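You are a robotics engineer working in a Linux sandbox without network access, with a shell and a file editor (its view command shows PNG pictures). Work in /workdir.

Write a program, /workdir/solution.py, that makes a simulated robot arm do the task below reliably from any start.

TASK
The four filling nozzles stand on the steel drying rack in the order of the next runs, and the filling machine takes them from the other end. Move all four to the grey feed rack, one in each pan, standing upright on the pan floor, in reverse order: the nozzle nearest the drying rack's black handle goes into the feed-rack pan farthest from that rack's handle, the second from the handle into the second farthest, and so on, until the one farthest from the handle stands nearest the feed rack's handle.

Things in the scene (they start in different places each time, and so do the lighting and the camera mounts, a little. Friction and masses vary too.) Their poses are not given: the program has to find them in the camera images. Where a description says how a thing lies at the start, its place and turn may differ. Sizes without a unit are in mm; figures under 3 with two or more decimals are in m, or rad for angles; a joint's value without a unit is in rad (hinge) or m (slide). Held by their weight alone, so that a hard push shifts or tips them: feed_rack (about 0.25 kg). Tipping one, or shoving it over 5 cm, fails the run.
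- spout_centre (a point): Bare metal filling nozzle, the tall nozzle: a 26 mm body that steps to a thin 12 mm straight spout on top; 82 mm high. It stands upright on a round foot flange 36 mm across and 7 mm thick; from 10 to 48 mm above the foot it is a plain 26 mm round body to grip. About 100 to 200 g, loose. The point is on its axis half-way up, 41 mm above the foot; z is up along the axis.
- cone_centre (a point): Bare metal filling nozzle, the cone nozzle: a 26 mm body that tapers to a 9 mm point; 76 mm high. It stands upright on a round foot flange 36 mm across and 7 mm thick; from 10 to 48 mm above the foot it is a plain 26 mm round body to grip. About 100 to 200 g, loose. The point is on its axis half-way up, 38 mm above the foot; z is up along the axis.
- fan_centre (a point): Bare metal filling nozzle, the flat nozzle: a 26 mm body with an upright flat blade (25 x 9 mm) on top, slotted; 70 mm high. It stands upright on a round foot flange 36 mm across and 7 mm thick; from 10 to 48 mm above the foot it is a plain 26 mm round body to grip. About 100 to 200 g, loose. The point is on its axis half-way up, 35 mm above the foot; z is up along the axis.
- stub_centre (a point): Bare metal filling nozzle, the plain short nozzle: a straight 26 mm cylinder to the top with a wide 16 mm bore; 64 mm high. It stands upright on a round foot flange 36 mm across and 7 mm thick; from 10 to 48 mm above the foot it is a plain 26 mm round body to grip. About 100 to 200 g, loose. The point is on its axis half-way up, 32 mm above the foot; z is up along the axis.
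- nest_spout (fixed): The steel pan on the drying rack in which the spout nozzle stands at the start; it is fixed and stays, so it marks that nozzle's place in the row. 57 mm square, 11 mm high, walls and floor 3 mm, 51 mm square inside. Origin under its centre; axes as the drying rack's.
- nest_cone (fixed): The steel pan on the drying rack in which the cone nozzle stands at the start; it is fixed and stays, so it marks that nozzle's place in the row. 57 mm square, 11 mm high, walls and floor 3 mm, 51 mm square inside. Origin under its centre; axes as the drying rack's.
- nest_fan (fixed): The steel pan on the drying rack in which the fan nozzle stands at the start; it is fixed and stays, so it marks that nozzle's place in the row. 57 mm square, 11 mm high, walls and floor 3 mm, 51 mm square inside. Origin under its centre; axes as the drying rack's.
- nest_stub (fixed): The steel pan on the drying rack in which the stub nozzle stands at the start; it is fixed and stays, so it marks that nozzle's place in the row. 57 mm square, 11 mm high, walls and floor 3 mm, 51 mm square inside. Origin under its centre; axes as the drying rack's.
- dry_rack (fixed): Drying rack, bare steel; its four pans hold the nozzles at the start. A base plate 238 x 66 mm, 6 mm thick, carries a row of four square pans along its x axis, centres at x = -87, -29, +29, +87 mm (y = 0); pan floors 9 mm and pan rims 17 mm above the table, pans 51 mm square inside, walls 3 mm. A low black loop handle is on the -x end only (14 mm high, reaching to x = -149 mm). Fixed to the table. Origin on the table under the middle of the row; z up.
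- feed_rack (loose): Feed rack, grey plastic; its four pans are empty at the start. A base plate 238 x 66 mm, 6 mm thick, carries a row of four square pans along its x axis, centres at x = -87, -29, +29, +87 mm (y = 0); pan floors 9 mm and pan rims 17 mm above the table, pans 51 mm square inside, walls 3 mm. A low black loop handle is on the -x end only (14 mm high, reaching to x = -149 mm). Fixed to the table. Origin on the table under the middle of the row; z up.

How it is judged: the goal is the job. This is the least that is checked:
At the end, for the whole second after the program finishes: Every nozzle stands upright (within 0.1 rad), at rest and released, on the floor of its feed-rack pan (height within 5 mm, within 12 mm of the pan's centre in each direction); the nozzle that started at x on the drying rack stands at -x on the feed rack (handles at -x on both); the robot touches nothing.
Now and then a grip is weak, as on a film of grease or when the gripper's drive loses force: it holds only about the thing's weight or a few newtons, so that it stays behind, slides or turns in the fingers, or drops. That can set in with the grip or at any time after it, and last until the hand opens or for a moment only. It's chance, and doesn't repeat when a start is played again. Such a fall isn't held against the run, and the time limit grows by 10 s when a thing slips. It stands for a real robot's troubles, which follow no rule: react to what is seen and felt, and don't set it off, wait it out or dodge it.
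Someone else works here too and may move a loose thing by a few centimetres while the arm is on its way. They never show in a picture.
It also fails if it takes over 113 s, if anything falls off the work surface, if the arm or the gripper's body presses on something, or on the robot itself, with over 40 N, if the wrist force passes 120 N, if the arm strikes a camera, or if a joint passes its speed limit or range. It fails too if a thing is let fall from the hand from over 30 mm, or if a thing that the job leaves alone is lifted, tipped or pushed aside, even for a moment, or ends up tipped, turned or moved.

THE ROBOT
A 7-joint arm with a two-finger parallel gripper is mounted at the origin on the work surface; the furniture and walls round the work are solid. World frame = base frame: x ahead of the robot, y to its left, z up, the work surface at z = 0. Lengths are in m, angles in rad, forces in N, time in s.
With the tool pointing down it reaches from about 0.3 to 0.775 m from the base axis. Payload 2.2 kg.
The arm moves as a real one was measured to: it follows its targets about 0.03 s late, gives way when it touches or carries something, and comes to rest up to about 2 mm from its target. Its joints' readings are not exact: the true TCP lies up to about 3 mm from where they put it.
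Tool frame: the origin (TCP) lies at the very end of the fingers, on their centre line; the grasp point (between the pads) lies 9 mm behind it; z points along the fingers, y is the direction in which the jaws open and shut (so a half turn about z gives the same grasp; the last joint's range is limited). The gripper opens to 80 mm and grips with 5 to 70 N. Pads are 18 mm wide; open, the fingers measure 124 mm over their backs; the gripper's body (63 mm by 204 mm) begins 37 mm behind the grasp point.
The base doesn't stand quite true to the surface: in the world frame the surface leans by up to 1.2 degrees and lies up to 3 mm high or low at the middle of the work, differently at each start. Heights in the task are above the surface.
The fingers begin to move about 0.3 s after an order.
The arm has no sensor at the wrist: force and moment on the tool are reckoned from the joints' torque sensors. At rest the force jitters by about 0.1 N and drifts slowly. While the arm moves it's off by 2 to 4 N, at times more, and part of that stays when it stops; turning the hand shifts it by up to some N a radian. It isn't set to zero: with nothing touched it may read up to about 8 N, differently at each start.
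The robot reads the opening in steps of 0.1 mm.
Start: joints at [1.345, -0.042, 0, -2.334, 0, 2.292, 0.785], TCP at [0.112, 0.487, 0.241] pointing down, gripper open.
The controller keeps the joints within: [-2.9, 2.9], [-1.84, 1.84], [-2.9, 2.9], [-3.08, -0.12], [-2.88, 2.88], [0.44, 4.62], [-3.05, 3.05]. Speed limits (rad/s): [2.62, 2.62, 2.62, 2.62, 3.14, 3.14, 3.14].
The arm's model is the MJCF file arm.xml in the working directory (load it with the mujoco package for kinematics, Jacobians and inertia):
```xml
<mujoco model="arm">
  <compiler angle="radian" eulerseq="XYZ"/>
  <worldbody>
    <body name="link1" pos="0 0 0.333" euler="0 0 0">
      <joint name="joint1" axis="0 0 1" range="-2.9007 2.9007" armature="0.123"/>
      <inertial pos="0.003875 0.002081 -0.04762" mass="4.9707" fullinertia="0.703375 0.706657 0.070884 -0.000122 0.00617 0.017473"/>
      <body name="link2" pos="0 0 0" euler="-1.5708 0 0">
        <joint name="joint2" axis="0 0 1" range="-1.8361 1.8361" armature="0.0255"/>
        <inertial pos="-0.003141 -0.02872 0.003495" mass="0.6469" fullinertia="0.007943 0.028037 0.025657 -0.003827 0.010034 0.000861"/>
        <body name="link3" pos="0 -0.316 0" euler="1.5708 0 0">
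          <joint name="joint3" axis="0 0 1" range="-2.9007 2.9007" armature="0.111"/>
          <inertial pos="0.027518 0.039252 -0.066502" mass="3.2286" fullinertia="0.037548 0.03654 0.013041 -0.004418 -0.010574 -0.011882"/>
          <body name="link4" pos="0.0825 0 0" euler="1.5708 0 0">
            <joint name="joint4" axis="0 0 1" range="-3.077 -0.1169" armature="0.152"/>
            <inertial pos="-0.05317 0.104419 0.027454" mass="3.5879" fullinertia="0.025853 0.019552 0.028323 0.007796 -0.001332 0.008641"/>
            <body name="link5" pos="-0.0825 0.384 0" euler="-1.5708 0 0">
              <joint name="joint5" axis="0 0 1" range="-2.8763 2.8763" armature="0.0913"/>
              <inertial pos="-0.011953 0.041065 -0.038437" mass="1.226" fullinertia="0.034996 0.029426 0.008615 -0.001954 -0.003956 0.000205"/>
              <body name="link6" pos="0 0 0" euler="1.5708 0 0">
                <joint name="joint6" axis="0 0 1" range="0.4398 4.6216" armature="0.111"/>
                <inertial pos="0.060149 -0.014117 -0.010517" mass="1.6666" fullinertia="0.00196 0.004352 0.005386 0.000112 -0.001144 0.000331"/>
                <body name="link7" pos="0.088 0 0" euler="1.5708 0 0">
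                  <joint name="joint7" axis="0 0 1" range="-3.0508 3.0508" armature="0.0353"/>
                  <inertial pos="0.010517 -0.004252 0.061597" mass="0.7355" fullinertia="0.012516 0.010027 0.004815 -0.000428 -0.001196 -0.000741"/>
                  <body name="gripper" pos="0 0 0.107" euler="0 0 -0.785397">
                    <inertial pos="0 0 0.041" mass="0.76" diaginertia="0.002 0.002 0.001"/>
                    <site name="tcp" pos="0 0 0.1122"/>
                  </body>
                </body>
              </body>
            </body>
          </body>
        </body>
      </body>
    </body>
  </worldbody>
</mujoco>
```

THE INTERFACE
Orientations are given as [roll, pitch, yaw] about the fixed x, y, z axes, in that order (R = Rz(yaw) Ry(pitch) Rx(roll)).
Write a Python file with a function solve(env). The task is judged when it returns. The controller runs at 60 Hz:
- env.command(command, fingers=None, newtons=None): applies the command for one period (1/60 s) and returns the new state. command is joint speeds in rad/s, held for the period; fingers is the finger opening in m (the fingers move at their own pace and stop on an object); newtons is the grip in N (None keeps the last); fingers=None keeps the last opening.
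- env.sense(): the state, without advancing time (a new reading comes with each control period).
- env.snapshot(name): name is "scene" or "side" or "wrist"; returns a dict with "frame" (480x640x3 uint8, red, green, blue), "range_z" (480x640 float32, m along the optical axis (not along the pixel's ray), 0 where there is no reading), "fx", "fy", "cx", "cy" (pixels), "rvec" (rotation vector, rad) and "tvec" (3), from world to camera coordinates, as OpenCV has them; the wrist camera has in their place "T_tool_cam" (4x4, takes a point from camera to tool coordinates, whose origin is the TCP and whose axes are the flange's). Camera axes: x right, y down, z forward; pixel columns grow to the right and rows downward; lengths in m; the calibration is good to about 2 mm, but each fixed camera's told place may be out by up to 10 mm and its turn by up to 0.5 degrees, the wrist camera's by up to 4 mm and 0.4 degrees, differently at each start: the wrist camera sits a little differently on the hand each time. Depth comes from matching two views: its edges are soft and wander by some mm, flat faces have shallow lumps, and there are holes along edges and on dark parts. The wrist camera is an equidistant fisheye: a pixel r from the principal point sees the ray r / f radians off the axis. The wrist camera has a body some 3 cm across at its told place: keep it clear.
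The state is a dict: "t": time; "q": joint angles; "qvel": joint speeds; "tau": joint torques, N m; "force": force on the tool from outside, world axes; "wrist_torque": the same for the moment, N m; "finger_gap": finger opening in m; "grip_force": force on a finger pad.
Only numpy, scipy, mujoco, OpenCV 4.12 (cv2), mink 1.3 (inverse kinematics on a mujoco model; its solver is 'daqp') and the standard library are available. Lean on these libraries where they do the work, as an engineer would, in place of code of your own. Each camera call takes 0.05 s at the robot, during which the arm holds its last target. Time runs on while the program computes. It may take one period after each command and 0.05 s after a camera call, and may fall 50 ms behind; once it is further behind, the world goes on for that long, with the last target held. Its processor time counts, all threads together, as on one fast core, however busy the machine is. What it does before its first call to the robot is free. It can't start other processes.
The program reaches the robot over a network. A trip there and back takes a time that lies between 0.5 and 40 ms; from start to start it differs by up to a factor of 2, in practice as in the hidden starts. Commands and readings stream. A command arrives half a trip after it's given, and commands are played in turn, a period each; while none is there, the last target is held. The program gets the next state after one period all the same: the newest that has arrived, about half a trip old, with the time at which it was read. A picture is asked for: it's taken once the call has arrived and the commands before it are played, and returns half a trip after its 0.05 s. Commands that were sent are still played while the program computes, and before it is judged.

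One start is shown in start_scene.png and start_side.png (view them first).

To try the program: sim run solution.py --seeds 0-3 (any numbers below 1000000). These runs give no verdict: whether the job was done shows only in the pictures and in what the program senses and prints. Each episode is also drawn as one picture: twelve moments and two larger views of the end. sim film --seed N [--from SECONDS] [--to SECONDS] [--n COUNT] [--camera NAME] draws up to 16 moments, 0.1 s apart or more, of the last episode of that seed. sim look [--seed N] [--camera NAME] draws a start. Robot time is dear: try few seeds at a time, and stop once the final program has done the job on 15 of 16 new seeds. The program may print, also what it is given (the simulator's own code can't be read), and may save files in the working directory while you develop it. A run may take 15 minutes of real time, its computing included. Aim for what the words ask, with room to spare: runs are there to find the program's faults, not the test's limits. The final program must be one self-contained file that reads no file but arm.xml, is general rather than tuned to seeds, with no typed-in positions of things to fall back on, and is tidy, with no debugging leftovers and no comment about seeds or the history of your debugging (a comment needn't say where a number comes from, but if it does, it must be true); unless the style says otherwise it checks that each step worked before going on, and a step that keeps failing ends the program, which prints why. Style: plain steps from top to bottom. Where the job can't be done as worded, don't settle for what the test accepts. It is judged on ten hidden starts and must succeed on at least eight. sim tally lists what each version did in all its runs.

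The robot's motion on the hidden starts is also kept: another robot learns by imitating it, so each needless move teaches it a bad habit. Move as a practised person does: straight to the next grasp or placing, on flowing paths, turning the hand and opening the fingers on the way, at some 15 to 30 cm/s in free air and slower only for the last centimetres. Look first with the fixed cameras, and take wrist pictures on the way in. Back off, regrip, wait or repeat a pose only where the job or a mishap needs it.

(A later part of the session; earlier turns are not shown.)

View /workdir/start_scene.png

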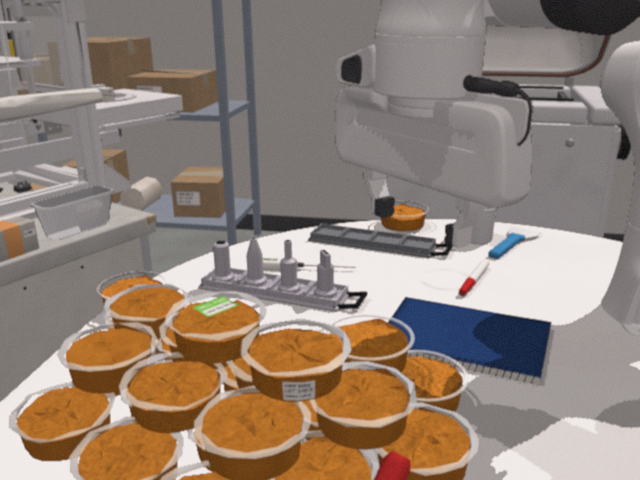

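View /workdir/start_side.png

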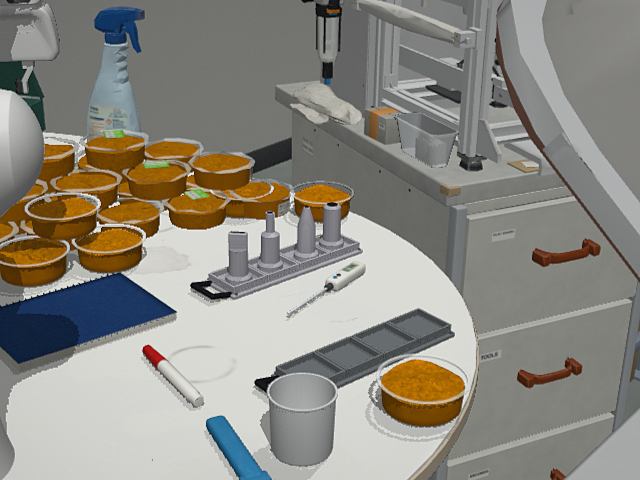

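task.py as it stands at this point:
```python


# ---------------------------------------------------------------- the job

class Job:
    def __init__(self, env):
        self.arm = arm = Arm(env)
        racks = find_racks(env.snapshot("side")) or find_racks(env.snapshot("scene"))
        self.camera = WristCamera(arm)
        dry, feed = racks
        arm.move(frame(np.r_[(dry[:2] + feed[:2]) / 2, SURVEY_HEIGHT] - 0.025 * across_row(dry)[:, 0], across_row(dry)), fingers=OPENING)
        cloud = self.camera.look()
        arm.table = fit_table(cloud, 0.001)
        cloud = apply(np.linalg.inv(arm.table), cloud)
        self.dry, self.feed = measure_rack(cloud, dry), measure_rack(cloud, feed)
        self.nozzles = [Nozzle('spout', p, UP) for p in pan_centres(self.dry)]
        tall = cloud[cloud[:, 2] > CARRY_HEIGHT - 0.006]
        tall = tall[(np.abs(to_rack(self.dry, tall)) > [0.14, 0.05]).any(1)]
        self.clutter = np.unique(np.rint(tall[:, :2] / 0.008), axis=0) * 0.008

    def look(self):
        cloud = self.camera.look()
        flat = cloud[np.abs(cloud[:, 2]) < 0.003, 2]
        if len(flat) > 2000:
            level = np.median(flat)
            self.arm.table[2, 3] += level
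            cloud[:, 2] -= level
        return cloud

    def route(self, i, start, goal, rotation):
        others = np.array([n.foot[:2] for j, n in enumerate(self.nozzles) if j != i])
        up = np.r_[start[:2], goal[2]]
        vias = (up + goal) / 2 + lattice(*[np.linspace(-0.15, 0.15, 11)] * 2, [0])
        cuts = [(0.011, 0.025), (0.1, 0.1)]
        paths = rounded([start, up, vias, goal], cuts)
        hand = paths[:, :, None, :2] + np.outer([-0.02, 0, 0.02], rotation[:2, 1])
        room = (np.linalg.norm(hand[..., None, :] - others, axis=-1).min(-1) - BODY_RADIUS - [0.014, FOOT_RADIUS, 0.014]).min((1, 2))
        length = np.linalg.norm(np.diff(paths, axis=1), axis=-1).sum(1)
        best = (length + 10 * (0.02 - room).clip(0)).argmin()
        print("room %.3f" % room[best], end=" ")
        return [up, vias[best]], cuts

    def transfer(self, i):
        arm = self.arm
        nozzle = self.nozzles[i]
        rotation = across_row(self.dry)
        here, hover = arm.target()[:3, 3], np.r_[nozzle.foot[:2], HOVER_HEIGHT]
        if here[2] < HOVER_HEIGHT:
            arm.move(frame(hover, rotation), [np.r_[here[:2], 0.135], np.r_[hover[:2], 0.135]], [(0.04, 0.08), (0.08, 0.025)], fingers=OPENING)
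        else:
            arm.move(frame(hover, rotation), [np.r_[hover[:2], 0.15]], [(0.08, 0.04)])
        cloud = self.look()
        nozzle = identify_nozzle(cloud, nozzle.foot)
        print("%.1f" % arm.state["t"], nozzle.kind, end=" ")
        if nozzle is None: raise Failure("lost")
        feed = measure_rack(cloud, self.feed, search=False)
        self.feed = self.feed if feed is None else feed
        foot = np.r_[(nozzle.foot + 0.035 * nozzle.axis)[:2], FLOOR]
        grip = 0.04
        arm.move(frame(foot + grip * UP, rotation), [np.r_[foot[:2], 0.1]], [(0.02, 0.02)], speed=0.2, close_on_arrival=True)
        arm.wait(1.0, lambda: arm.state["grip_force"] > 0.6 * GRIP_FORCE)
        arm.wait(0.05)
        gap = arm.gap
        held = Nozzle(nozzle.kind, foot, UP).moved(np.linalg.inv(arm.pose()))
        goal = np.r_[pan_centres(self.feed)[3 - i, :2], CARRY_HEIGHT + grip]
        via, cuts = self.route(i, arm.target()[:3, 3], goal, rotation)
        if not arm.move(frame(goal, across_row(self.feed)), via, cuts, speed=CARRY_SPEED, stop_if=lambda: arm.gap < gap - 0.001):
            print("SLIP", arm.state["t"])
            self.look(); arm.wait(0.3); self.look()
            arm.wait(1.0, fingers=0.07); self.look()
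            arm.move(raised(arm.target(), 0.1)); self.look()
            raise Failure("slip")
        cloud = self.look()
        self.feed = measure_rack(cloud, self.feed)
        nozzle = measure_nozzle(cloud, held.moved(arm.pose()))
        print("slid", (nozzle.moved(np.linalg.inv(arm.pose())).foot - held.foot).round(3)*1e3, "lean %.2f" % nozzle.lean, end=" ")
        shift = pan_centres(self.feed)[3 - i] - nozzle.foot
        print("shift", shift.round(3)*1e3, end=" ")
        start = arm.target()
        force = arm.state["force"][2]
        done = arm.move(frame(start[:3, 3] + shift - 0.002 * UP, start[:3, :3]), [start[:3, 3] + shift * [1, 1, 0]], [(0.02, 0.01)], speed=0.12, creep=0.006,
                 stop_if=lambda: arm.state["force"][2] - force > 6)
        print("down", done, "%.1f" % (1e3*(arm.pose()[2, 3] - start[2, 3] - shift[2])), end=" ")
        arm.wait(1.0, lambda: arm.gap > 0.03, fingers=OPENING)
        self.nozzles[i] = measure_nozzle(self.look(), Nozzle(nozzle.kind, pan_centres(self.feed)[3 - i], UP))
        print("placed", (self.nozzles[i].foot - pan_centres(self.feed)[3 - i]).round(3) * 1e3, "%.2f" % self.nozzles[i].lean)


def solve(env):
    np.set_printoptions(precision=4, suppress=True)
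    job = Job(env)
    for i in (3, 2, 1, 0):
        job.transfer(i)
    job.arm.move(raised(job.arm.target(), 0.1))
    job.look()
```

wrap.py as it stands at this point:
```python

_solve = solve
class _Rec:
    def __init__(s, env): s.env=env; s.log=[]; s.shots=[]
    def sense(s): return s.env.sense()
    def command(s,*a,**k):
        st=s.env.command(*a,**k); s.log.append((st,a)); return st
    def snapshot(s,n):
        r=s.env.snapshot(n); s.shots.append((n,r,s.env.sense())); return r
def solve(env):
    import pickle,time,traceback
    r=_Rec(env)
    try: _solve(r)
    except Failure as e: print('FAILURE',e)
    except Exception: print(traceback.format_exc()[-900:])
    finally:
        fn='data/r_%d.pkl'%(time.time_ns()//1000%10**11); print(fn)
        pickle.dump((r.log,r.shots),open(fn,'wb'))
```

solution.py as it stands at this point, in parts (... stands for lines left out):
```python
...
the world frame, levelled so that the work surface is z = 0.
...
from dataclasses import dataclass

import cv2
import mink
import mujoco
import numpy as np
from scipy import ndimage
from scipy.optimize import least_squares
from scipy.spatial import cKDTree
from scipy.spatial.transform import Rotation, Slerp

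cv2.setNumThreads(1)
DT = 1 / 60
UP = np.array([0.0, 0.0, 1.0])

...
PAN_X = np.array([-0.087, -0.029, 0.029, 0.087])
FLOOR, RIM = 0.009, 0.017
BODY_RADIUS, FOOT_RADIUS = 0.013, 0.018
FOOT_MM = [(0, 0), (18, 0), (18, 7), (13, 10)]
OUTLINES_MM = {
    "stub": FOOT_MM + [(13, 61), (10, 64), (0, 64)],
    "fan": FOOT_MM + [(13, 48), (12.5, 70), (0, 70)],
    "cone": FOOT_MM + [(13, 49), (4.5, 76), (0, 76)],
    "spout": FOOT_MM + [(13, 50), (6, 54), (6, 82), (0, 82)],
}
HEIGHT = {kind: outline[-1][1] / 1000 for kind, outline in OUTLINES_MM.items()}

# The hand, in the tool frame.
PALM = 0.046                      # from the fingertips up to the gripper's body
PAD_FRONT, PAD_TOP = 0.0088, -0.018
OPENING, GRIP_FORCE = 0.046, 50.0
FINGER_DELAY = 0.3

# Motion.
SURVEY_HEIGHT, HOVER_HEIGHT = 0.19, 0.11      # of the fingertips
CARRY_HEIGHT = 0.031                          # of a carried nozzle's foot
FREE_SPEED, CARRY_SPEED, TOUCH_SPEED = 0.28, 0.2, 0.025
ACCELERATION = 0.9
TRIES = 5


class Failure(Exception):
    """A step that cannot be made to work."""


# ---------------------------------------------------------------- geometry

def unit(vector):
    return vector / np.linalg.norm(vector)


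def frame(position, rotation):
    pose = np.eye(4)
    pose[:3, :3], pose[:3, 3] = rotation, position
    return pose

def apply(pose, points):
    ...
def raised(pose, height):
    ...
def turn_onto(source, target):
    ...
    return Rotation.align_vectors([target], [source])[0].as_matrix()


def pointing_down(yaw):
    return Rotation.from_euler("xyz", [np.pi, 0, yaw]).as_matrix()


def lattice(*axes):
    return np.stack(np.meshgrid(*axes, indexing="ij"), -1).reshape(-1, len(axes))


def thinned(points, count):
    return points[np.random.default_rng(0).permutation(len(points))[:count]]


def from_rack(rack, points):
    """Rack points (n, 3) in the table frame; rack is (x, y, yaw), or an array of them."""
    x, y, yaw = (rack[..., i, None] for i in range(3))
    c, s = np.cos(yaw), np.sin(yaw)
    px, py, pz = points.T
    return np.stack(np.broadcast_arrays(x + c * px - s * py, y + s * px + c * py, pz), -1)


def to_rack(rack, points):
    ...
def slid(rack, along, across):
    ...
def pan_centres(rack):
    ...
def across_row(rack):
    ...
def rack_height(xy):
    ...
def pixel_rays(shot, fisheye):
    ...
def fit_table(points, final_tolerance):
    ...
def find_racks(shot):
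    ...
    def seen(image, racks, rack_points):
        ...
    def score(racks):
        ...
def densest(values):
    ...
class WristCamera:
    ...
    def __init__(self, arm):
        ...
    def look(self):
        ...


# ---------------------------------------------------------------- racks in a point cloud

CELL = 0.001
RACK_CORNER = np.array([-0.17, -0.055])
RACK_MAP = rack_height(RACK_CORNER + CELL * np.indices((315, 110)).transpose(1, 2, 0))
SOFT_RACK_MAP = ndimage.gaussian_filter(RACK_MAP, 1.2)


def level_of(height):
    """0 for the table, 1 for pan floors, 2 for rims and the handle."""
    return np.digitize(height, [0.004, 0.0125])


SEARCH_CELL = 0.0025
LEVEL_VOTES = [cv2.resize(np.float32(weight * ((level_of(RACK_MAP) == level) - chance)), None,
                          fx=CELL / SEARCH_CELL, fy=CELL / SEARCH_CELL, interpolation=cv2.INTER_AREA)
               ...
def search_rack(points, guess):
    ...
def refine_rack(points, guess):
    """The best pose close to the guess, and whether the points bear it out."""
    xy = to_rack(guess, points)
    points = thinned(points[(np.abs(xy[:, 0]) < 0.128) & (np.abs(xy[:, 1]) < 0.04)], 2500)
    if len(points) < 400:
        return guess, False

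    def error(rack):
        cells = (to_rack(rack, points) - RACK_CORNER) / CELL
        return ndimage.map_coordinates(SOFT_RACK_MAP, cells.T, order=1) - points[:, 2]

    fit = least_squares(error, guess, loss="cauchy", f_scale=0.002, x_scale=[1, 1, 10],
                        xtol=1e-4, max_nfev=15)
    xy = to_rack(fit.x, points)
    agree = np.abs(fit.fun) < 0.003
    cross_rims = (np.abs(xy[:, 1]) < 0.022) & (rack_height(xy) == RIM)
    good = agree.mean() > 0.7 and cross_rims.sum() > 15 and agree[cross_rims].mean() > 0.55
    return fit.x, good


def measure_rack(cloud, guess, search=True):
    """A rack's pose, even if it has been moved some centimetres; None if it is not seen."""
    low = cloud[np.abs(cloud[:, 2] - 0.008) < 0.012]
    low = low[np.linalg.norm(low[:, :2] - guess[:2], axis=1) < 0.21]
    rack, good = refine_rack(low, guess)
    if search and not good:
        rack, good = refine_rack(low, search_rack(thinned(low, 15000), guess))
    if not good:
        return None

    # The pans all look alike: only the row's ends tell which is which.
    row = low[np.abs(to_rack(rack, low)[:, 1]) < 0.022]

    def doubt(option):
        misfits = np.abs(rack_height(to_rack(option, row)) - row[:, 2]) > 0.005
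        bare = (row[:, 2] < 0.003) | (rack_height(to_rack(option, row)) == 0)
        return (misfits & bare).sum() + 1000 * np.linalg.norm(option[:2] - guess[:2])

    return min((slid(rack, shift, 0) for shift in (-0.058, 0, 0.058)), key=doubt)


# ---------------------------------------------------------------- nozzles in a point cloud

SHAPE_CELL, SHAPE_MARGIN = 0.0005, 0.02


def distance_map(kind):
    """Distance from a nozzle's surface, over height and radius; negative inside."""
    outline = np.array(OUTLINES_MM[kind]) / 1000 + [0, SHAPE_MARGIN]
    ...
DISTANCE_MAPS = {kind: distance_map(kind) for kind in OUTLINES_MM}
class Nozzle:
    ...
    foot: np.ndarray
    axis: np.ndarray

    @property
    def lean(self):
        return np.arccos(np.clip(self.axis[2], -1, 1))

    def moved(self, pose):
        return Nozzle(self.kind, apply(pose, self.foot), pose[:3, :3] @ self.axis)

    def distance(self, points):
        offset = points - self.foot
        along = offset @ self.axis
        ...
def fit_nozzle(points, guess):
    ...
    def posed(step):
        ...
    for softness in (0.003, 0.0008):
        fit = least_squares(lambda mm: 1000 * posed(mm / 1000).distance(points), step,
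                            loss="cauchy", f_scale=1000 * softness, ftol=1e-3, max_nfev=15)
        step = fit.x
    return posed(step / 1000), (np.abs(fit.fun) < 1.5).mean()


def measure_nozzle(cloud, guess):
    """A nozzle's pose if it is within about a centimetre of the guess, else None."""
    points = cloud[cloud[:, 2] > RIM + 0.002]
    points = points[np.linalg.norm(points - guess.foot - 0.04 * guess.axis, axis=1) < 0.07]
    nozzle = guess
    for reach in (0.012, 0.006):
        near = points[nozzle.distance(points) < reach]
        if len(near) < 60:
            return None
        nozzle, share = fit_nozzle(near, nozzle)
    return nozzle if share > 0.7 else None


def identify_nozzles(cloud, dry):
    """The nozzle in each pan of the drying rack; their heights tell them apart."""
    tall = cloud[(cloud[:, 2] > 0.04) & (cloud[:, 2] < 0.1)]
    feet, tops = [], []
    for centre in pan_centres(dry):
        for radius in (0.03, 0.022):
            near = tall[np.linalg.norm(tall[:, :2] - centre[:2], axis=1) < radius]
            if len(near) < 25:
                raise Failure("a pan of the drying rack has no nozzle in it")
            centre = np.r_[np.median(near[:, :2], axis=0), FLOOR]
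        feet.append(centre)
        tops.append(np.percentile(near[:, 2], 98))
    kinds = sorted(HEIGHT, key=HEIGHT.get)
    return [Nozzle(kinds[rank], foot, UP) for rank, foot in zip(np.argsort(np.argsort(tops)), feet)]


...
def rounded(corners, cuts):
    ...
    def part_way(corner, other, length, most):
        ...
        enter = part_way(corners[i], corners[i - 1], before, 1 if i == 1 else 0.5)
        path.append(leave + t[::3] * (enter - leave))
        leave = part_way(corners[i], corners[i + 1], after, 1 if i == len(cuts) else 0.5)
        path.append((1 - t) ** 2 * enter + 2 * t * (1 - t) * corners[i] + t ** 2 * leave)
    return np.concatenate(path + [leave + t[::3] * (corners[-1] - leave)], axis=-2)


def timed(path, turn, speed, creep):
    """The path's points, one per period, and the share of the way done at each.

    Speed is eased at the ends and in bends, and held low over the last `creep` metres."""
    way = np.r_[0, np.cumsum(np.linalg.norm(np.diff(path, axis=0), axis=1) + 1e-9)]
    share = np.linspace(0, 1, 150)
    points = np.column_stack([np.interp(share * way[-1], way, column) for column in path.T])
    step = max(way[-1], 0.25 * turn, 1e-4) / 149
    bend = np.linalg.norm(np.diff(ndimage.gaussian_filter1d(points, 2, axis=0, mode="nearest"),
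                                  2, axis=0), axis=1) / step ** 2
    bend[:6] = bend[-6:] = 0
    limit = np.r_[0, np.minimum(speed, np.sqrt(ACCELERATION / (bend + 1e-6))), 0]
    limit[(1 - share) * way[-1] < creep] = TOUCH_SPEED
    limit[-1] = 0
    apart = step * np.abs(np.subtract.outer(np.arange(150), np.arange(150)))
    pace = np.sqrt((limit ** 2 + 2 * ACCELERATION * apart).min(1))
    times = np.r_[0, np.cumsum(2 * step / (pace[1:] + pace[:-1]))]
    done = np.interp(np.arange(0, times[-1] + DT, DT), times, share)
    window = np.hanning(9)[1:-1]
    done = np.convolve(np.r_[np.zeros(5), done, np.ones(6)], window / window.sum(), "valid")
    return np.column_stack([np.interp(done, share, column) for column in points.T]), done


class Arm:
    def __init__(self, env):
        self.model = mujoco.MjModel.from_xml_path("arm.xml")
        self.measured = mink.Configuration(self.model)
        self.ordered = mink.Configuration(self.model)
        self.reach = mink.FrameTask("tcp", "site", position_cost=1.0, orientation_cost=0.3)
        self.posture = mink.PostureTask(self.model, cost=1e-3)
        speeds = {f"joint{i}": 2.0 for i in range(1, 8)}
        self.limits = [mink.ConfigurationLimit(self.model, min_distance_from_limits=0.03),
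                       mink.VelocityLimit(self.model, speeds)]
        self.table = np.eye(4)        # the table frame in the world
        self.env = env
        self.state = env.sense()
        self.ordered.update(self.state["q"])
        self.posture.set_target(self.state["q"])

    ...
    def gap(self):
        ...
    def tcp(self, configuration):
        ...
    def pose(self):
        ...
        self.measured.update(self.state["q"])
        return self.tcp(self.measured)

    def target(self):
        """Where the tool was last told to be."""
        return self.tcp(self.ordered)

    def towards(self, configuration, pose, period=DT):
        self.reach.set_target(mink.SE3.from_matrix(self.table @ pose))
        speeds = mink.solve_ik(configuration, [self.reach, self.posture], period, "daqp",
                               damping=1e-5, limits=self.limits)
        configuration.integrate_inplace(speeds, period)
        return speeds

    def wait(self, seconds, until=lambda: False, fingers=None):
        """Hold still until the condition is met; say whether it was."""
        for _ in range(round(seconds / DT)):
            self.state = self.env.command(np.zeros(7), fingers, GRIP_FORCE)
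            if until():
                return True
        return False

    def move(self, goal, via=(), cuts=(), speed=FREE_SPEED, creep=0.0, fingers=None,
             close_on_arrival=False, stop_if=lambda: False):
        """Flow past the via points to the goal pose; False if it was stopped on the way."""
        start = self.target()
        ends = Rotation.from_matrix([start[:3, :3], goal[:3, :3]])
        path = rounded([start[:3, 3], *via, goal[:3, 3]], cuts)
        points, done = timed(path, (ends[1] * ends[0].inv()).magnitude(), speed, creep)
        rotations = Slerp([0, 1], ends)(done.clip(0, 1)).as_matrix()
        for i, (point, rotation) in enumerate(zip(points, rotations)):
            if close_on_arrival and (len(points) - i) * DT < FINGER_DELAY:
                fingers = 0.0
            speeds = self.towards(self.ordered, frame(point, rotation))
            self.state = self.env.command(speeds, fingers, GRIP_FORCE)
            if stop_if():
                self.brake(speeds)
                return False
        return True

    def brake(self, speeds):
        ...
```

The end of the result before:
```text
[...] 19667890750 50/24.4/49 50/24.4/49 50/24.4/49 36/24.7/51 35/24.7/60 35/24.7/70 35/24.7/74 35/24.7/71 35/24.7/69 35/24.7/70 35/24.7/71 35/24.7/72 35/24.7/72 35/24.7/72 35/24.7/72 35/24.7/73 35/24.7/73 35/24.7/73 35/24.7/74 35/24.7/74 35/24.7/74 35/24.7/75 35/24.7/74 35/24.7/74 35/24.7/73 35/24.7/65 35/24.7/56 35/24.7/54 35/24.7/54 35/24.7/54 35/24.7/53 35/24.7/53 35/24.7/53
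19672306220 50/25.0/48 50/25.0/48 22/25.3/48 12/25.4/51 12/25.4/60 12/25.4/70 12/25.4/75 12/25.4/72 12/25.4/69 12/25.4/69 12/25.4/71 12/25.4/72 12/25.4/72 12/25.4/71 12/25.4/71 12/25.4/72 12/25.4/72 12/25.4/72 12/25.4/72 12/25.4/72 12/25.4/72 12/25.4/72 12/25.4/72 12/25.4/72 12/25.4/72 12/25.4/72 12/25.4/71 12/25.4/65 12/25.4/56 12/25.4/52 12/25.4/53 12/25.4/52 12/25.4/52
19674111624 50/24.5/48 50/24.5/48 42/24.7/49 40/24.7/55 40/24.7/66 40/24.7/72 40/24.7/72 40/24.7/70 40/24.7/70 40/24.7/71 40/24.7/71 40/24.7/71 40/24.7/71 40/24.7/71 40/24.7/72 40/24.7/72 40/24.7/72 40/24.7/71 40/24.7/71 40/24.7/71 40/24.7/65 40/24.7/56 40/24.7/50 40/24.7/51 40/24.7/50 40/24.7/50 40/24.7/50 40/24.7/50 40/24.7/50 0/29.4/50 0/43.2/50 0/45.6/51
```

```bash
cd /workdir; python - <<'E'
s=open('core.py').read()
def rep(a,b):
    global s
    assert s.count(a)==1,(a,s.count(a)); s=s.replace(a,b)
def between(a,b,new):
    global s
    i=s.index(a); j=s.index(b,i); s=s[:i]+new+s[j:]

between('# The hand, in the tool frame.','class Failure','''# The hand, in the tool frame.
PALM = 0.046                          # from the fingertips up to the gripper's body
PAD_FRONT, PAD_TOP = 0.0088, -0.018   # x and z of the pad faces that the wrist camera sees
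OPENING, GRIP_FORCE = 0.046, 50.0
GRIP_HEIGHT = 0.040                   # fingertips over the foot: the palm clears every tip
CLOSING_LEAD = 0.42                   # s from the order until the pads are nearly home
HAND_BOXES = np.array([               # centre, half size: fingers, body, camera, wrist
    [0, 0.030, -0.010, 0.009, 0.007, 0.010], [0, -0.030, -0.010, 0.009, 0.007, 0.010],
    [0, 0.037, -0.033, 0.012, 0.010, 0.013], [0, -0.037, -0.033, 0.012, 0.010, 0.013],
    [0, 0, -0.090, 0.032, 0.102, 0.044], [0.065, 0.019, -0.105, 0.030, 0.025, 0.028],
    [0, 0, -0.190, 0.050, 0.050, 0.060]])

# Motion.
SURVEY_HEIGHT, TURN_HEIGHT, HOP_HEIGHT, HOVER_HEIGHT = 0.20, 0.16, 0.135, 0.11  # of the fingertips
CARRY_HEIGHT = 0.030                  # of a carried nozzle's foot
FREE_SPEED, CARRY_SPEED, NEAR_SPEED, TOUCH_SPEED = 0.28, 0.2, 0.12, 0.025
ACCELERATION = 0.9
TOUCH_FORCE = 6.0
MAX_TILT = 1.0                        # of the hand from pointing down
TRIES = 6


''')
rep('''def lattice(*axes):''','''def tilt(pose):
    """The hand's angle from pointing straight down."""
    return np.arccos(np.clip(-pose[2, 2], -1, 1))


def angle_between(pose, other):
    return Rotation.from_matrix(pose[:3, :3].T @ other[:3, :3]).magnitude()


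def backed_off(pose, distance):
    return frame(pose[:3, 3] - distance * pose[:3, 2], pose[:3, :3])


def lattice(*axes):''')
rep('''def from_rack(rack, points):''','''def voxels(points, size, least):
    """The mean point of each cube of the given size that holds at least `least` points."""
    cells = np.floor(points / size).astype(int) @ [1 << 24, 1 << 12, 1]
    _, cube, counts = np.unique(cells, return_inverse=True, return_counts=True)
    sums = np.column_stack([np.bincount(cube, column) for column in points.T])
    return (sums / counts[:, None])[counts >= least]


def hand_room(pose, obstacles):
    """How far the open hand at this pose keeps from the table and the obstacle points."""
    centres, halves = HAND_BOXES[:, :3], HAND_BOXES[:, 3:]
    lowest = (apply(pose, centres)[:, 2] - halves @ np.abs(pose[2, :3])).min()
    points = (obstacles - pose[:3, 3]) @ pose[:3, :3]
    points = points[(np.abs(points - [0.02, 0, -0.12]) < [0.09, 0.115, 0.14]).all(1)]
    return (np.abs(points[:, None] - centres) - halves).max(2).min(initial=lowest)


def from_rack(rack, points):''')
rep('''SOFT_RACK_MAP = ndimage.gaussian_filter(RACK_MAP, 1.2)
''','''SOFT_RACK_MAP = ndimage.gaussian_filter(RACK_MAP, 1.2)
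PADDED_RACK_MAP = ndimage.maximum_filter(RACK_MAP, 5)
''')
between('    xy = to_rack(fit.x, points)\n','def measure_rack','''    xy = to_rack(fit.x, points)
    cross_rims = (np.abs(xy[:, 1]) < 0.022) & (rack_height(xy) == RIM)
    good = ((np.abs(fit.fun) < 0.003).mean() > 0.7 and cross_rims.sum() > 15
            and (points[cross_rims, 2] > 0.0115).mean() > 0.6)
    return fit.x, good


''')
rep('''# ---------------------------------------------------------------- nozzles in a point cloud
''','''def handle_first(cloud, rack):
    """The rack's pose, turned end for end if the handle is plainly at the other end."""
    low = cloud[np.abs(cloud[:, 2] - 0.008) < 0.012]

    def handle_seen(option):
        xy = to_rack(option, low)
        heights = low[(xy[:, 0] < -0.124) & (rack_height(xy) > 0), 2]
        return np.sign(heights - 0.005).sum()

    turned = rack + [0, 0, np.pi]
    return turned if handle_seen(turned) > 20 and handle_seen(rack) < 0 else rack


def loose_things(cloud, racks):
    """The points that are neither table nor rack."""
    points = cloud[cloud[:, 2] > 0.004]
    for rack in racks:
        cells = (to_rack(rack, points) - RACK_CORNER) / CELL
        surface = ndimage.map_coordinates(PADDED_RACK_MAP, cells.T, order=0)
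        points = points[points[:, 2] > surface + 0.003]
    return points


# ---------------------------------------------------------------- nozzles in a point cloud
''')
rep('''    def moved(self, pose):''','''    @property
    def middle(self):
        return self.foot + 0.035 * self.axis

    def surface(self):
        """Points all over the nozzle."""
        radii, heights = np.array(OUTLINES_MM[self.kind][1:-1]).T / 1000
        along, turn = lattice(np.linspace(0.001, heights[-1], 12), np.arange(12) * np.pi / 6).T
        radius = np.interp(along, heights, radii)
        points = np.c_[radius * np.cos(turn), radius * np.sin(turn), along]
        return apply(frame(self.foot, turn_onto(UP, self.axis)), points)

    def stands_in(self, rack, pan):
        offset = to_rack(rack, self.foot) - [PAN_X[pan], 0]
        return self.lean < 0.1 and np.abs(offset).max() < 0.01 and abs(self.foot[2] - FLOOR) < 0.003

    def moved(self, pose):''')
between('def measure_nozzle','def identify_nozzle','''def measure_nozzle(things, *guesses):
    """A nozzle's pose if it is within about a centimetre of one of the guesses, else None."""
    found, most = None, 0
    for nozzle in guesses:
        points = things[np.linalg.norm(things - nozzle.middle, axis=1) < 0.075]
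        for reach in (0.012, 0.006):
            near = points[nozzle.distance(points) < reach]
            if len(near) < 60:
                break
            nozzle, share = fit_nozzle(near, nozzle)
        else:
            if share > 0.7 and share * len(near) > most:
                found, most = nozzle, share * len(near)
    return found


def search_nozzle(things, known, last_seen):
    """A nozzle standing, leaning or lying anywhere among the points that are not `known`."""
    new = things[cKDTree(known).query(things, distance_upper_bound=0.01)[0] > 0.01]
    high = voxels(new[(new[:, 2] > RIM + 0.002) & (new[:, 2] < 0.11)], 0.003, 2)
    tree = cKDTree(high)
    count, labels = connected_components(tree.sparse_distance_matrix(tree, 0.005))
    lumps = [high[labels == label] for label in range(count) if (labels == label).sum() > 25]
    lumps.sort(key=lambda lump: np.linalg.norm(lump.mean(0) - last_seen.middle))
    for lump in lumps[:3]:
        centre = lump.mean(0)
        length = np.linalg.svd(lump - centre, full_matrices=False)[2][0]
        guesses = [Nozzle(last_seen.kind, centre - 0.008 * UP - 0.03 * axis, axis)
                   for axis in (length, -length, UP)]
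        nozzle = measure_nozzle(new, *[fit_nozzle(lump, guess)[0] for guess in guesses])
        if nozzle and (np.abs(nozzle.distance(lump)) < 0.003).mean() > 0.7:
            return nozzle
    return None


''')
s=s.replace("def identify_nozzle(cloud, pan)","def identify_nozzle(things, pan)").replace("tall = cloud[(cloud[:, 2] > 0.04) & (cloud[:, 2] < 0.1)]","tall = things[(things[:, 2] > 0.04) & (things[:, 2] < 0.1)]").replace("measure_nozzle(cloud, Nozzle(kind","measure_nozzle(things, Nozzle(kind")
rep("from scipy.spatial import cKDTree","from scipy.sparse.csgraph import connected_components\nfrom scipy.spatial import cKDTree")
rep('''        self.ordered.update(self.state["q"])
        self.posture.set_target(self.state["q"])
''','''        self.rest = self.state["q"].copy()
        self.ordered.update(self.rest)
        self.posture.set_target(self.rest)
''')
rep('''    def towards(self, configuration, pose, period=DT):''','''    def feel_contact(self):
        """A test for the hand being pushed up harder than it is now."""
        before = self.state["force"][2]
        return lambda: self.state["force"][2] > before + TOUCH_FORCE

    def feel_slip(self):
        """A test for the grip getting weaker, or the fingers closing further, than now."""
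        force, gap = self.state["grip_force"], self.gap
        return lambda: self.state["grip_force"] < force - 3 or self.gap < gap - 0.001

    def towards(self, configuration, pose, period=DT):''')
rep('''    def wait(self, seconds''','''    def can_follow(self, poses, obstacles):
        """Rehearse going through the poses: are they in reach, with the wrist kept clear?"""
        trial = mink.Configuration(self.model, self.ordered.q)
        for goal in poses:
            start = self.tcp(trial)
            turn = Slerp([0, 1], Rotation.from_matrix([start[:3, :3], goal[:3, :3]]))
            for share in np.linspace(0, 1, 4 + int(angle_between(start, goal) / 0.15))[1:]:
                pose = frame(start[:3, 3] + share * (goal - start)[:3, 3], turn(share).as_matrix())
                for _ in range(2):
                    self.towards(trial, pose, period=0.1)
                if tilt(pose) > MAX_TILT + 0.15 or np.abs(self.tcp(trial) - pose).max() > 0.01:
                    return False
            wrist = apply(np.linalg.inv(self.table), trial.data.body("link6").xpos)
            room = np.linalg.norm(obstacles - wrist, axis=1).min(initial=wrist[2] - 0.03)
            if room < 0.08 or abs(trial.q[6] - self.rest[6]) > 2.6:
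                return False
        return True

    def wait(self, seconds''')
rep("(ends[1] * ends[0].inv()).magnitude()","angle_between(start, goal)")
rep("* DT < FINGER_DELAY","* DT < CLOSING_LEAD")
s+='''

# ---------------------------------------------------------------- the job

class Job:
    """What is known of the scene, and the steps of the work in the order they are done.

    Nozzle i starts in pan i of the drying rack and belongs in pan 3 - i of the feed rack."""

    def __init__(self, env):
        self.arm = Arm(env)
        self.camera = WristCamera(self.arm)
        self.dry = self.feed = None
        self.nozzles = []
        self.cloud = self.clutter = np.empty((0, 3))

    # -- seeing

    def find_the_racks(self):
        """Spot both racks with a fixed camera, then measure them on the way in."""
        arm = self.arm
        for name in ("side", "scene", "side"):
            guesses = find_racks(arm.env.snapshot(name))
            if guesses is None:
                continue
            rotation = across_row(guesses[0])
            between = np.r_[np.mean(guesses, axis=0)[:2], SURVEY_HEIGHT]
            arm.move(frame(between - 0.025 * rotation[:, 0], rotation), fingers=OPENING)
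            cloud = self.camera.look()
            table = fit_table(cloud, 0.001)
            arm.table, self.cloud = arm.table @ table, apply(np.linalg.inv(table), cloud)
            racks = [measure_rack(self.cloud, guess) for guess in guesses]
            if all(rack is not None for rack in racks):
                self.dry, self.feed = (handle_first(self.cloud, rack) for rack in racks)
                break
        else:
            raise Failure("the two racks were not found")
        # Until it is seen from close by, each nozzle is taken for the tallest kind.
        self.nozzles = [Nozzle("spout", pan, UP) for pan in pan_centres(self.dry)]
        things = loose_things(self.cloud, (self.dry, self.feed))
        off_rack = (np.abs(to_rack(self.dry, things)) > [0.135, 0.05]).any(1)
        self.clutter = voxels(things[off_rack & (things[:, 2] < 0.14)], 0.006, 4)

    def look(self):
        """Take a wrist picture; return the points that are neither table nor rack."""
        self.cloud = self.camera.look()
        flat = self.cloud[np.abs(self.cloud[:, 2]) < 0.003, 2]
        if len(flat) > 2000:
            level = np.median(flat)
            self.arm.table[2, 3] += level
            self.cloud[:, 2] -= level
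        return loose_things(self.cloud, (self.dry, self.feed))

    def track_feed_rack(self, overhead):
        """Update the feed rack's pose from the last picture; say whether it was seen.

        A slanting view is less exact than one from overhead, so it only counts for real moves."""
        feed = measure_rack(self.cloud, self.feed, search=overhead)
        if feed is None:
            return False
        if overhead or np.abs(pan_centres(feed) - pan_centres(self.feed)).max() > 0.008:
            for i, nozzle in enumerate(self.nozzles):
                if self.is_done(i):
                    nozzle.foot += (pan_centres(feed) - pan_centres(self.feed))[3 - i]
            self.feed = feed
        return True

    def is_done(self, i):
        return self.nozzles[i].stands_in(self.feed, 3 - i)

    def obstacles(self, i):
        """Points on the clutter and on every nozzle but nozzle i."""
        others = [nozzle.surface() for j, nozzle in enumerate(self.nozzles) if j != i]
        return np.concatenate(others + [self.clutter])

    # -- one nozzle, from its place on the drying rack to its pan on the feed rack

    def move_nozzle(self, i):
        in_reach = False
        for _ in range(TRIES):
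            if not in_reach and not self.find_nozzle(i):
                continue
            if self.is_done(i):
                return
            if self.grasp(i, in_reach):
                self.deliver(i)
            seen = self.let_go(i)
            if seen and self.is_done(i):
                return
            offset = (self.nozzles[i].middle - self.arm.pose()[:3, 3])[:2]
            in_reach = (seen and self.nozzles[i].lean < 0.1 and np.linalg.norm(offset) < 0.008
                        and self.arm.target()[2, 3] < HOVER_HEIGHT - 0.02)
            print(f"the {self.nozzles[i].kind} nozzle is not in its pan yet; trying again")
        raise Failure(f"nozzle {i + 1} from the handle did not reach its pan in {TRIES} tries")

    def hop_to(self, goal):
        """Go to a pose in free air, in an arch over the nozzles."""
        here, there = self.arm.target()[:3, 3], goal[:3, 3]
        via, cuts = [], []
        if here[2] < HOVER_HEIGHT - 0.005:
            via.append(np.r_[here[:2], max(HOP_HEIGHT, there[2])])
            cuts.append((via[0][2] - 0.095, 0.08))
        if there[2] < HOP_HEIGHT and np.linalg.norm((there - here)[:2]) > 0.04:
            via.append(np.r_[there[:2], HOP_HEIGHT])
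            cuts.append((0.08, HOP_HEIGHT - there[2]))
        self.arm.move(goal, via, cuts, fingers=OPENING)

    def find_nozzle(self, i):
        """Go over nozzle i and measure it; look more widely if it is not where it was."""
        last_seen = self.nozzles[i]
        rotation = across_row(self.dry)
        self.hop_to(frame(np.r_[last_seen.middle[:2], HOVER_HEIGHT], rotation))
        things = self.look()
        self.track_feed_rack(overhead=False)
        nozzle = None
        if last_seen.stands_in(self.dry, i):
            nozzle = identify_nozzle(things, last_seen.foot)
        nozzle = (nozzle or measure_nozzle(things, last_seen)
                  or search_nozzle(things, self.obstacles(i), last_seen))
        for back in (0.03, 0.11, -0.06):
            if nozzle is None:
                viewpoint = np.r_[last_seen.middle[:2], SURVEY_HEIGHT] - back * rotation[:, 0]
                self.hop_to(frame(viewpoint, rotation))
                nozzle = search_nozzle(self.look(), self.obstacles(i), last_seen)
        self.nozzles[i] = nozzle or last_seen
        return nozzle is not None

    def grasp(self, i, in_reach):
        """Close the fingers on nozzle i's body; say whether they have it."""
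        arm, nozzle = self.arm, self.nozzles[i]
        if in_reach or nozzle.stands_in(self.dry, i):
            floor = nozzle.foot[2] if in_reach else FLOOR
            nozzle = self.nozzles[i] = Nozzle(nozzle.kind, np.r_[nozzle.middle[:2], floor], UP)
            goal = frame(nozzle.foot + GRIP_HEIGHT * UP, arm.target()[:3, :3])
        else:
            goal = self.plan_stray_grasp(i)
            self.turn_to(backed_off(goal, 0.05))
            now = measure_nozzle(self.look(), nozzle)
            if now is None or np.linalg.norm(now.middle - nozzle.middle) > 0.006:
                return False
            goal[:3, 3] += now.middle - nozzle.middle
            self.nozzles[i] = now
        distance = np.linalg.norm((goal - arm.target())[:3, 3])
        arm.move(goal, [backed_off(goal, 0.75 * distance)[:3, 3]], [(0.02, 0.02)],
                 speed=CARRY_SPEED, close_on_arrival=True)
        arm.wait(1.0, lambda: arm.state["grip_force"] > 0.9 * GRIP_FORCE, fingers=0.0)
        arm.wait(0.05)
        return abs(arm.gap - 2 * BODY_RADIUS) < 0.004

    def deliver(self, i):
        """Stand the gripped nozzle in its pan or, if the grip fails, wherever it has got to."""
        arm = self.arm
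        picked_at = arm.target()
        held = self.nozzles[i].moved(np.linalg.inv(arm.pose()))
        over_pan = False
        for _ in range(TRIES):
            if not over_pan:
                over_pan = self.carry(i, held)
                if not over_pan and np.linalg.norm((arm.target() - picked_at)[:2, 3]) < 0.005:
                    print("the grip went weak at lift-off")
                    self.put_down((arm.target() - picked_at)[2, 3])
                    return
            things = self.look()
            if over_pan and not self.track_feed_rack(overhead=True) and tilt(arm.target()) < 0.3:
                arm.move(raised(arm.target(), 0.03), speed=NEAR_SPEED)
                continue
            slides = (0, 0.012, 0.024) if not over_pan or arm.gap < 0.022 else (0,)
            expected = held.moved(arm.pose())
            nozzle = measure_nozzle(things, *[
                Nozzle(held.kind, expected.foot - slide * UP, expected.axis) for slide in slides])
            self.nozzles[i] = nozzle or expected
            if self.is_done(i):
                return
            if nozzle is None or not self.still_holds(nozzle, expected):
                print("the nozzle slipped from the grip")
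                self.put_down(self.nozzles[i].surface()[:, 2].min())
                return
            held = nozzle.moved(np.linalg.inv(arm.pose()))
            over_pan = over_pan and nozzle.lean < 0.3
            if over_pan and self.set_in_pan(i, held):
                return
        self.put_down(self.nozzles[i].surface()[:, 2].min())
        self.let_go(i)
        raise Failure(f"the {held.kind} nozzle could not be set in its pan")

    def still_holds(self, nozzle, expected):
        """The nozzle has kept its place in the fingers, or they have caught it firmly again."""
        firm = self.arm.state["grip_force"] > 0.9 * GRIP_FORCE
        slid = np.linalg.norm(nozzle.middle - expected.middle)
        return self.arm.gap > 0.008 and (firm or slid < 0.006)

    def carry(self, i, held):
        """Bring the nozzle upright over its pan; stop at once, with False, if the grip weakens."""
        arm = self.arm
        slipping = arm.feel_slip()
        start, obstacles = arm.target(), self.obstacles(i)
        foot = np.r_[pan_centres(self.feed)[3 - i, :2], CARRY_HEIGHT]
        if max(held.moved(start).lean, np.arccos(-held.axis[2]), tilt(start)) > 0.15:
            goal = self.plan_stray_placing(i, held, obstacles)
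            if goal is None:
                raise Failure(f"there is no room to stand the {held.kind} nozzle in its pan")
            return self.turn_to(goal, stop_if=slipping)
        rotation = across_row(self.feed)
        goal = frame(foot - rotation @ held.foot, rotation)

        # Keep low, on the shortest curve that leaves room round the foot and the fingers.
        lifted = np.r_[start[:2, 3], goal[2, 3]]
        bends = (lifted + goal[:3, 3]) / 2 + lattice(*[np.linspace(-0.15, 0.15, 11)] * 2, [0])
        cuts = [(0.011, 0.025), (0.1, 0.1)]
        paths = rounded([start[:3, 3], lifted, bends, goal[:3, 3]], cuts)[:, 6::2]
        outline = paths[:, :, None, :2] + np.outer([-0.02, 0, 0.02], rotation[:2, 1])
        tall = cKDTree(obstacles[obstacles[:, 2] > CARRY_HEIGHT - 0.008, :2])
        room = tall.query(outline, distance_upper_bound=0.04)[0] - [0.014, FOOT_RADIUS, 0.014]
        room = room.min((1, 2))
        length = np.linalg.norm(np.diff(paths, axis=1), axis=-1).sum(1)
        best = (length + 10 * (0.02 - room).clip(0)).argmin()
        if room[best] < 0.008:
            return self.turn_to(goal, stop_if=slipping)
        return arm.move(goal, [lifted, bends[best]], cuts, speed=CARRY_SPEED, stop_if=slipping)

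    def set_in_pan(self, i, held):
        """Lower the nozzle onto the middle of its pan; say whether it got down to the floor."""
        arm = self.arm
        start = arm.target()
        rotation = start[:3, :3]
        if self.nozzles[i].lean > 0.04:
            rotation = turn_onto(self.nozzles[i].axis, UP) @ rotation
        goal = frame(pan_centres(self.feed)[3 - i] - rotation @ held.foot - 0.002 * UP, rotation)
        contact, gap = arm.feel_contact(), arm.gap
        arm.move(goal, [np.r_[goal[:2, 3], start[2, 3]]], [(0.02, 0.01)], speed=NEAR_SPEED,
                 creep=0.006, stop_if=lambda: contact() or arm.gap < gap - 0.001)
        self.nozzles[i] = held.moved(arm.pose())
        if self.nozzles[i].foot[2] < FLOOR + 0.003:
            return True
        if arm.gap > gap - 0.001:
            arm.move(raised(goal, (start - goal)[2, 3]), speed=NEAR_SPEED)
        return False

    def let_go(self, i):
        """Open the fingers and measure nozzle i as it is left; say whether it was seen."""
        arm = self.arm
        if arm.gap < 0.008:       # shut on top of it, the fingers would drag it over as they open
            arm.move(raised(arm.target(), 0.02), speed=NEAR_SPEED, fingers=OPENING)
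        if not arm.wait(1.5, lambda: arm.gap > 0.031, fingers=OPENING):
            raise Failure("the fingers do not open")
        nozzle = measure_nozzle(self.look(), self.nozzles[i])
        self.nozzles[i] = nozzle or self.nozzles[i]
        if tilt(arm.target()) > 0.15:
            clear = backed_off(arm.target(), 0.05)
            arm.move(raised(clear, max(TURN_HEIGHT - clear[2, 3], 0.01)), [clear[:3, 3]],
                     [(0.01, 0.02)])
        return nozzle is not None

    def misplaced_nozzles(self):
        """Withdraw over the feed rack; return the nozzles not seen standing in their pans."""
        rotation = across_row(self.feed)
        self.hop_to(frame(np.r_[self.feed[:2], SURVEY_HEIGHT - 0.02], rotation))
        things = self.look()
        self.track_feed_rack(overhead=True)
        seen = [measure_nozzle(things, nozzle) for nozzle in self.nozzles]
        return [i for i, nozzle in enumerate(seen)
                if nozzle is None or not nozzle.stands_in(self.feed, 3 - i)]

    # -- after a mishap

    def put_down(self, height):
        """Lower a nozzle that is still in the fingers until it rests on something."""
        if self.arm.gap > 0.008:
            self.arm.move(raised(self.arm.target(), -height), speed=NEAR_SPEED / 2,
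                          stop_if=self.arm.feel_contact())

    def turn_to(self, goal, stop_if=lambda: False):
        """Rise, cross and turn the hand above everything, then come straight down to the goal."""
        for pose in over_the_top(self.arm.target(), goal):
            if not self.arm.move(pose, stop_if=stop_if):
                return False
        return True

    def plan_stray_grasp(self, i):
        """A clear grasp on a nozzle that stands, leans or lies anywhere, from which it can be
        stood in its pan. The hand may share the lean between picking up and setting down."""
        arm, nozzle = self.arm, self.nozzles[i]
        start, known = arm.target(), self.obstacles(i)
        seen = self.cloud[(self.cloud[:, 2] > 0.004) & (self.cloud[:, 2] < start[2, 3] - 0.015)]
        obstacles = np.r_[known, voxels(seen[nozzle.distance(seen) > 0.006], 0.004, 3)]
        centre = nozzle.foot + max(0.036, HEIGHT[nozzle.kind] - 0.034) * nozzle.axis
        along_axis = Rotation.from_matrix(turn_onto(UP, -nozzle.axis))
        angles = np.radians(lattice(np.arange(0, 360, 12), [0, -20, 20, -35, 35, -45, 45, -55, 55]))
        options = []
        for rotation, slant in zip((along_axis * Rotation.from_euler("ZY", angles)).as_matrix(),
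                                   np.abs(angles[:, 1])):
            for depth in (0.009, 0.005):
                pose = frame(centre + depth * rotation[:, 2], rotation)
                if tilt(pose) > MAX_TILT:
                    break
                room = min(hand_room(backed_off(pose, back), obstacles) for back in (0, 0.02, 0.05))
                if room > 0.002:
                    cost = (tilt(pose) ** 2 + slant ** 2 + 0.5 * slant + abs(rotation[2, 1])
                            + 0.2 * angle_between(start, pose) - 60 * min(room, 0.007))
                    options.append((cost, pose))
                    break
        for _, pose in sorted(options, key=lambda option: option[0])[:25]:
            approach = over_the_top(start, backed_off(pose, 0.05)) + [pose]
            held = nozzle.moved(np.linalg.inv(pose))
            if (arm.can_follow(approach, obstacles)
                    and self.plan_stray_placing(i, held, known, approach) is not None):
                return pose
        raise Failure(f"the {nozzle.kind} nozzle lies where the hand cannot pick it up")

    def plan_stray_placing(self, i, held, obstacles, before=()):
        """The hand's pose over the pan for a nozzle that is held askew, or None."""
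        start = before[-1] if before else self.arm.target()
        upright = turn_onto(start[:3, :3] @ held.axis, UP) @ start[:3, :3]
        options = []
        for yaw in np.radians(np.arange(0, 360, 15)):
            rotation = Rotation.from_rotvec(yaw * UP).as_matrix() @ upright
            placed = frame(pan_centres(self.feed)[3 - i] - rotation @ held.foot, rotation)
            room = min(hand_room(pose, obstacles)
                       for pose in (placed, raised(placed, 0.03), backed_off(placed, 0.05)))
            if room > 0.003:
                options.append((angle_between(start, placed) - 200 * min(room, 0.012), placed))
        for _, placed in sorted(options, key=lambda option: option[0])[:8]:
            goal = raised(placed, CARRY_HEIGHT - FLOOR)
            if self.arm.can_follow([*before, *over_the_top(start, goal), placed], obstacles):
                return goal
        return None


def solve(env):
    try:
        job = Job(env)
        job.find_the_racks()
        # Far nozzle first: the wrist camera then looks over empty pans on both racks.
        to_move = sorted(range(4), key=lambda i: -np.linalg.norm(job.nozzles[i].foot[:2]))
        for _ in range(3):
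            for i in to_move:
                job.move_nozzle(i)
            to_move = job.misplaced_nozzles()
            if not to_move:
                print("done: all four nozzles stand in the feed rack, in reverse order")
                return
        raise Failure("not every nozzle is seen standing in its pan")
    except Failure as failure:
        print(f"stopped: {failure}")
'''
rep('''def timed(path''','''def over_the_top(start, goal):
    """The poses of a way that rises, crosses at a safe height and comes down to the goal."""
    return [raised(start, max(TURN_HEIGHT - start[2, 3], 0)),
            raised(goal, TURN_HEIGHT - goal[2, 3]), goal]


def timed(path''')
open('solution.py','w').write(s)
E
cat > wrap.py <<'E'

_solve = solve
class _Rec:
    def __init__(s, env): s.env=env; s.log=[]; s.shots=[]
    def sense(s): return s.env.sense()
    def command(s,*a,**k):
        st=s.env.command(*a,**k); s.log.append((st,a)); return st
    def snapshot(s,n):
        r=s.env.snapshot(n); s.shots.append((n,r,s.env.sense())); return r
def _trace(name):
    f=getattr(Job,name)
    def g(self,*a,**k):
        r=f(self,*a,**k); n=self.nozzles[a[0]] if a else None
        if name in('let_go',) or not (r is True): 
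            print('%.1f %s%s -> %s'%(self.arm.state['t'],name,a[:1],r if not isinstance(r,np.ndarray) else 'tilt %.2f'%tilt(r)), '' if n is None else '%s feedxy %s z %.1f lean %.2f gap %.1f'%(n.kind,((to_rack(self.feed,n.foot)-[PAN_X[3-a[0]],0])*1e3).round(1),n.foot[2]*1e3,n.lean,self.arm.gap*1e3))
        return r
    setattr(Job,name,g)
for _n in 'find_nozzle grasp carry set_in_pan let_go misplaced_nozzles plan_stray_grasp'.split(): _trace(_n)
def solve(env):
    import pickle,time,traceback
    r=_Rec(env)
    try: _solve(r)
    except Exception: print(traceback.format_exc()[-900:])
    finally:
        fn='data/r_%d.pkl'%(time.time_ns()//1000%10**11); print(fn)
        pickle.dump((r.log,r.shots),open(fn,'wb'))
E
cat > go.sh <<'E'
cat solution.py $2 wrap.py > dev.py; sim run dev.py --seeds $1 | grep -v drawn | sed 's/peaks (.*limit)//'
E
sh go.sh 28,29,33,35
```

```text
seed 28: ran (29.39 s, 0.82 s of it while the program computed)
  : {'wrist_N': 14.85, 'joint_speed': 0.35}
  printed:
    4.7 carry(3,) -> False spout feedxy [245.8 177.4] z 9.0 lean 0.00 gap 24.7
    the grip went weak at lift-off
    5.5 let_go(3,) -> True spout feedxy [243.3 178.3] z 8.7 lean 0.01 gap 39.7
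    the spout nozzle is not in its pan yet; trying again
    9.3 let_go(3,) -> True spout feedxy [ 0.1 -1.1] z 8.7 lean 0.01 gap 38.7
    12.2 carry(2,) -> False cone feedxy [129.4 186.3] z 9.0 lean 0.00 gap 25.0
    the grip went weak at lift-off
    12.9 let_go(2,) -> True cone feedxy [127.8 187.4] z 8.8 lean 0.00 gap 40.0
    the cone nozzle is not in its pan yet; trying again
    16.3 let_go(2,) -> True cone feedxy [ 0.  -0.7] z 8.7 lean 0.00 gap 38.7
    21.3 let_go(1,) -> True stub feedxy [ 0.2 -0.3] z 8.9 lean 0.00 gap 39.8
    26.7 let_go(0,) -> True fan feedxy [-0.4 -0.1] z 9.1 lean 0.02 gap 39.5
    27.9 misplaced_nozzles() -> [] 
    done: all four nozzles stand in the feed rack, in reverse order
    data/r_20137100056.pkl
seed 29: ran (26.79 s, 0.84 s of it while the program computed)
  : {'wrist_N': 15.45, 'joint_speed': 0.33}
  printed:
    7.7 let_go(3,) -> True fan feedxy [ 0.  -0.6] z 9.1 lean 0.03 gap 38.7
    13.3 let_go(2,) -> True cone feedxy [ 0.1 -0.5] z 8.7 lean 0.01 gap 38.4
    18.7 let_go(1,) -> True stub feedxy [ 0.  -0.3] z 8.7 lean 0.00 gap 38.4
    24.0 let_go(0,) -> True spout feedxy [ 0.1 -0.2] z 8.7 lean 0.00 gap 38.7
    25.3 misplaced_nozzles() -> [] 
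    done: all four nozzles stand in the feed rack, in reverse order
    data/r_20126450845.pkl
seed 33: ran (26.69 s, 1.08 s of it while the program computed)
  : {'wrist_N': 12.94, 'joint_speed': 0.36}; upsets: ['feed_rack was moved 18 mm at 4.2 s']
  printed:
    8.0 let_go(3,) -> True cone feedxy [ 0.2 -0.1] z 8.6 lean 0.01 gap 40.9
    13.1 let_go(2,) -> True spout feedxy [ 0.3 -0.8] z 8.5 lean 0.01 gap 40.1
    18.3 let_go(1,) -> True stub feedxy [ 0.2 -0.5] z 8.7 lean 0.00 gap 39.1
    24.0 let_go(0,) -> True fan feedxy [0.  0.9] z 8.9 lean 0.01 gap 39.7
    25.2 misplaced_nozzles() -> [] 
    done: all four nozzles stand in the feed rack, in reverse order
    data/r_20138307420.pkl
seed 35: ran (29.71 s, 0.87 s of it while the program computed)
  : {'wrist_N': 17.13, 'joint_speed': 0.35}; upsets: ['feed_rack was moved 22 mm at 1.7 s']
  printed:
    4.7 carry(3,) -> False stub feedxy [217.  226.7] z 9.0 lean 0.00 gap 25.4
    the grip went weak at lift-off
    5.5 let_go(3,) -> True stub feedxy [214.9 226.5] z 9.1 lean 0.00 gap 38.8
    the stub nozzle is not in its pan yet; trying again
    9.3 let_go(3,) -> True stub feedxy [ 0.7 -0.1] z 9.0 lean 0.00 gap 40.0
    14.9 let_go(2,) -> True cone feedxy [-0.1  0. ] z 8.8 lean 0.00 gap 38.5
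    17.6 carry(1,) -> False spout feedxy [-14.9 216.2] z 9.0 lean 0.00 gap 25.3
    the grip went weak at lift-off
    18.4 let_go(1,) -> True spout feedxy [-16.3 216.1] z 8.9 lean 0.01 gap 38.8
    the spout nozzle is not in its pan yet; trying again
    21.6 let_go(1,) -> True spout feedxy [ 0.  -0.5] z 8.8 lean 0.00 gap 39.5
    27.0 let_go(0,) -> True fan feedxy [ 0.2 -0.8] z 9.0 lean 0.01 gap 39.7
    28.2 misplaced_nozzles() -> [] 
    done: all four nozzles stand in the feed rack, in reverse order
    data/r_20138162060.pkl
4 run
```

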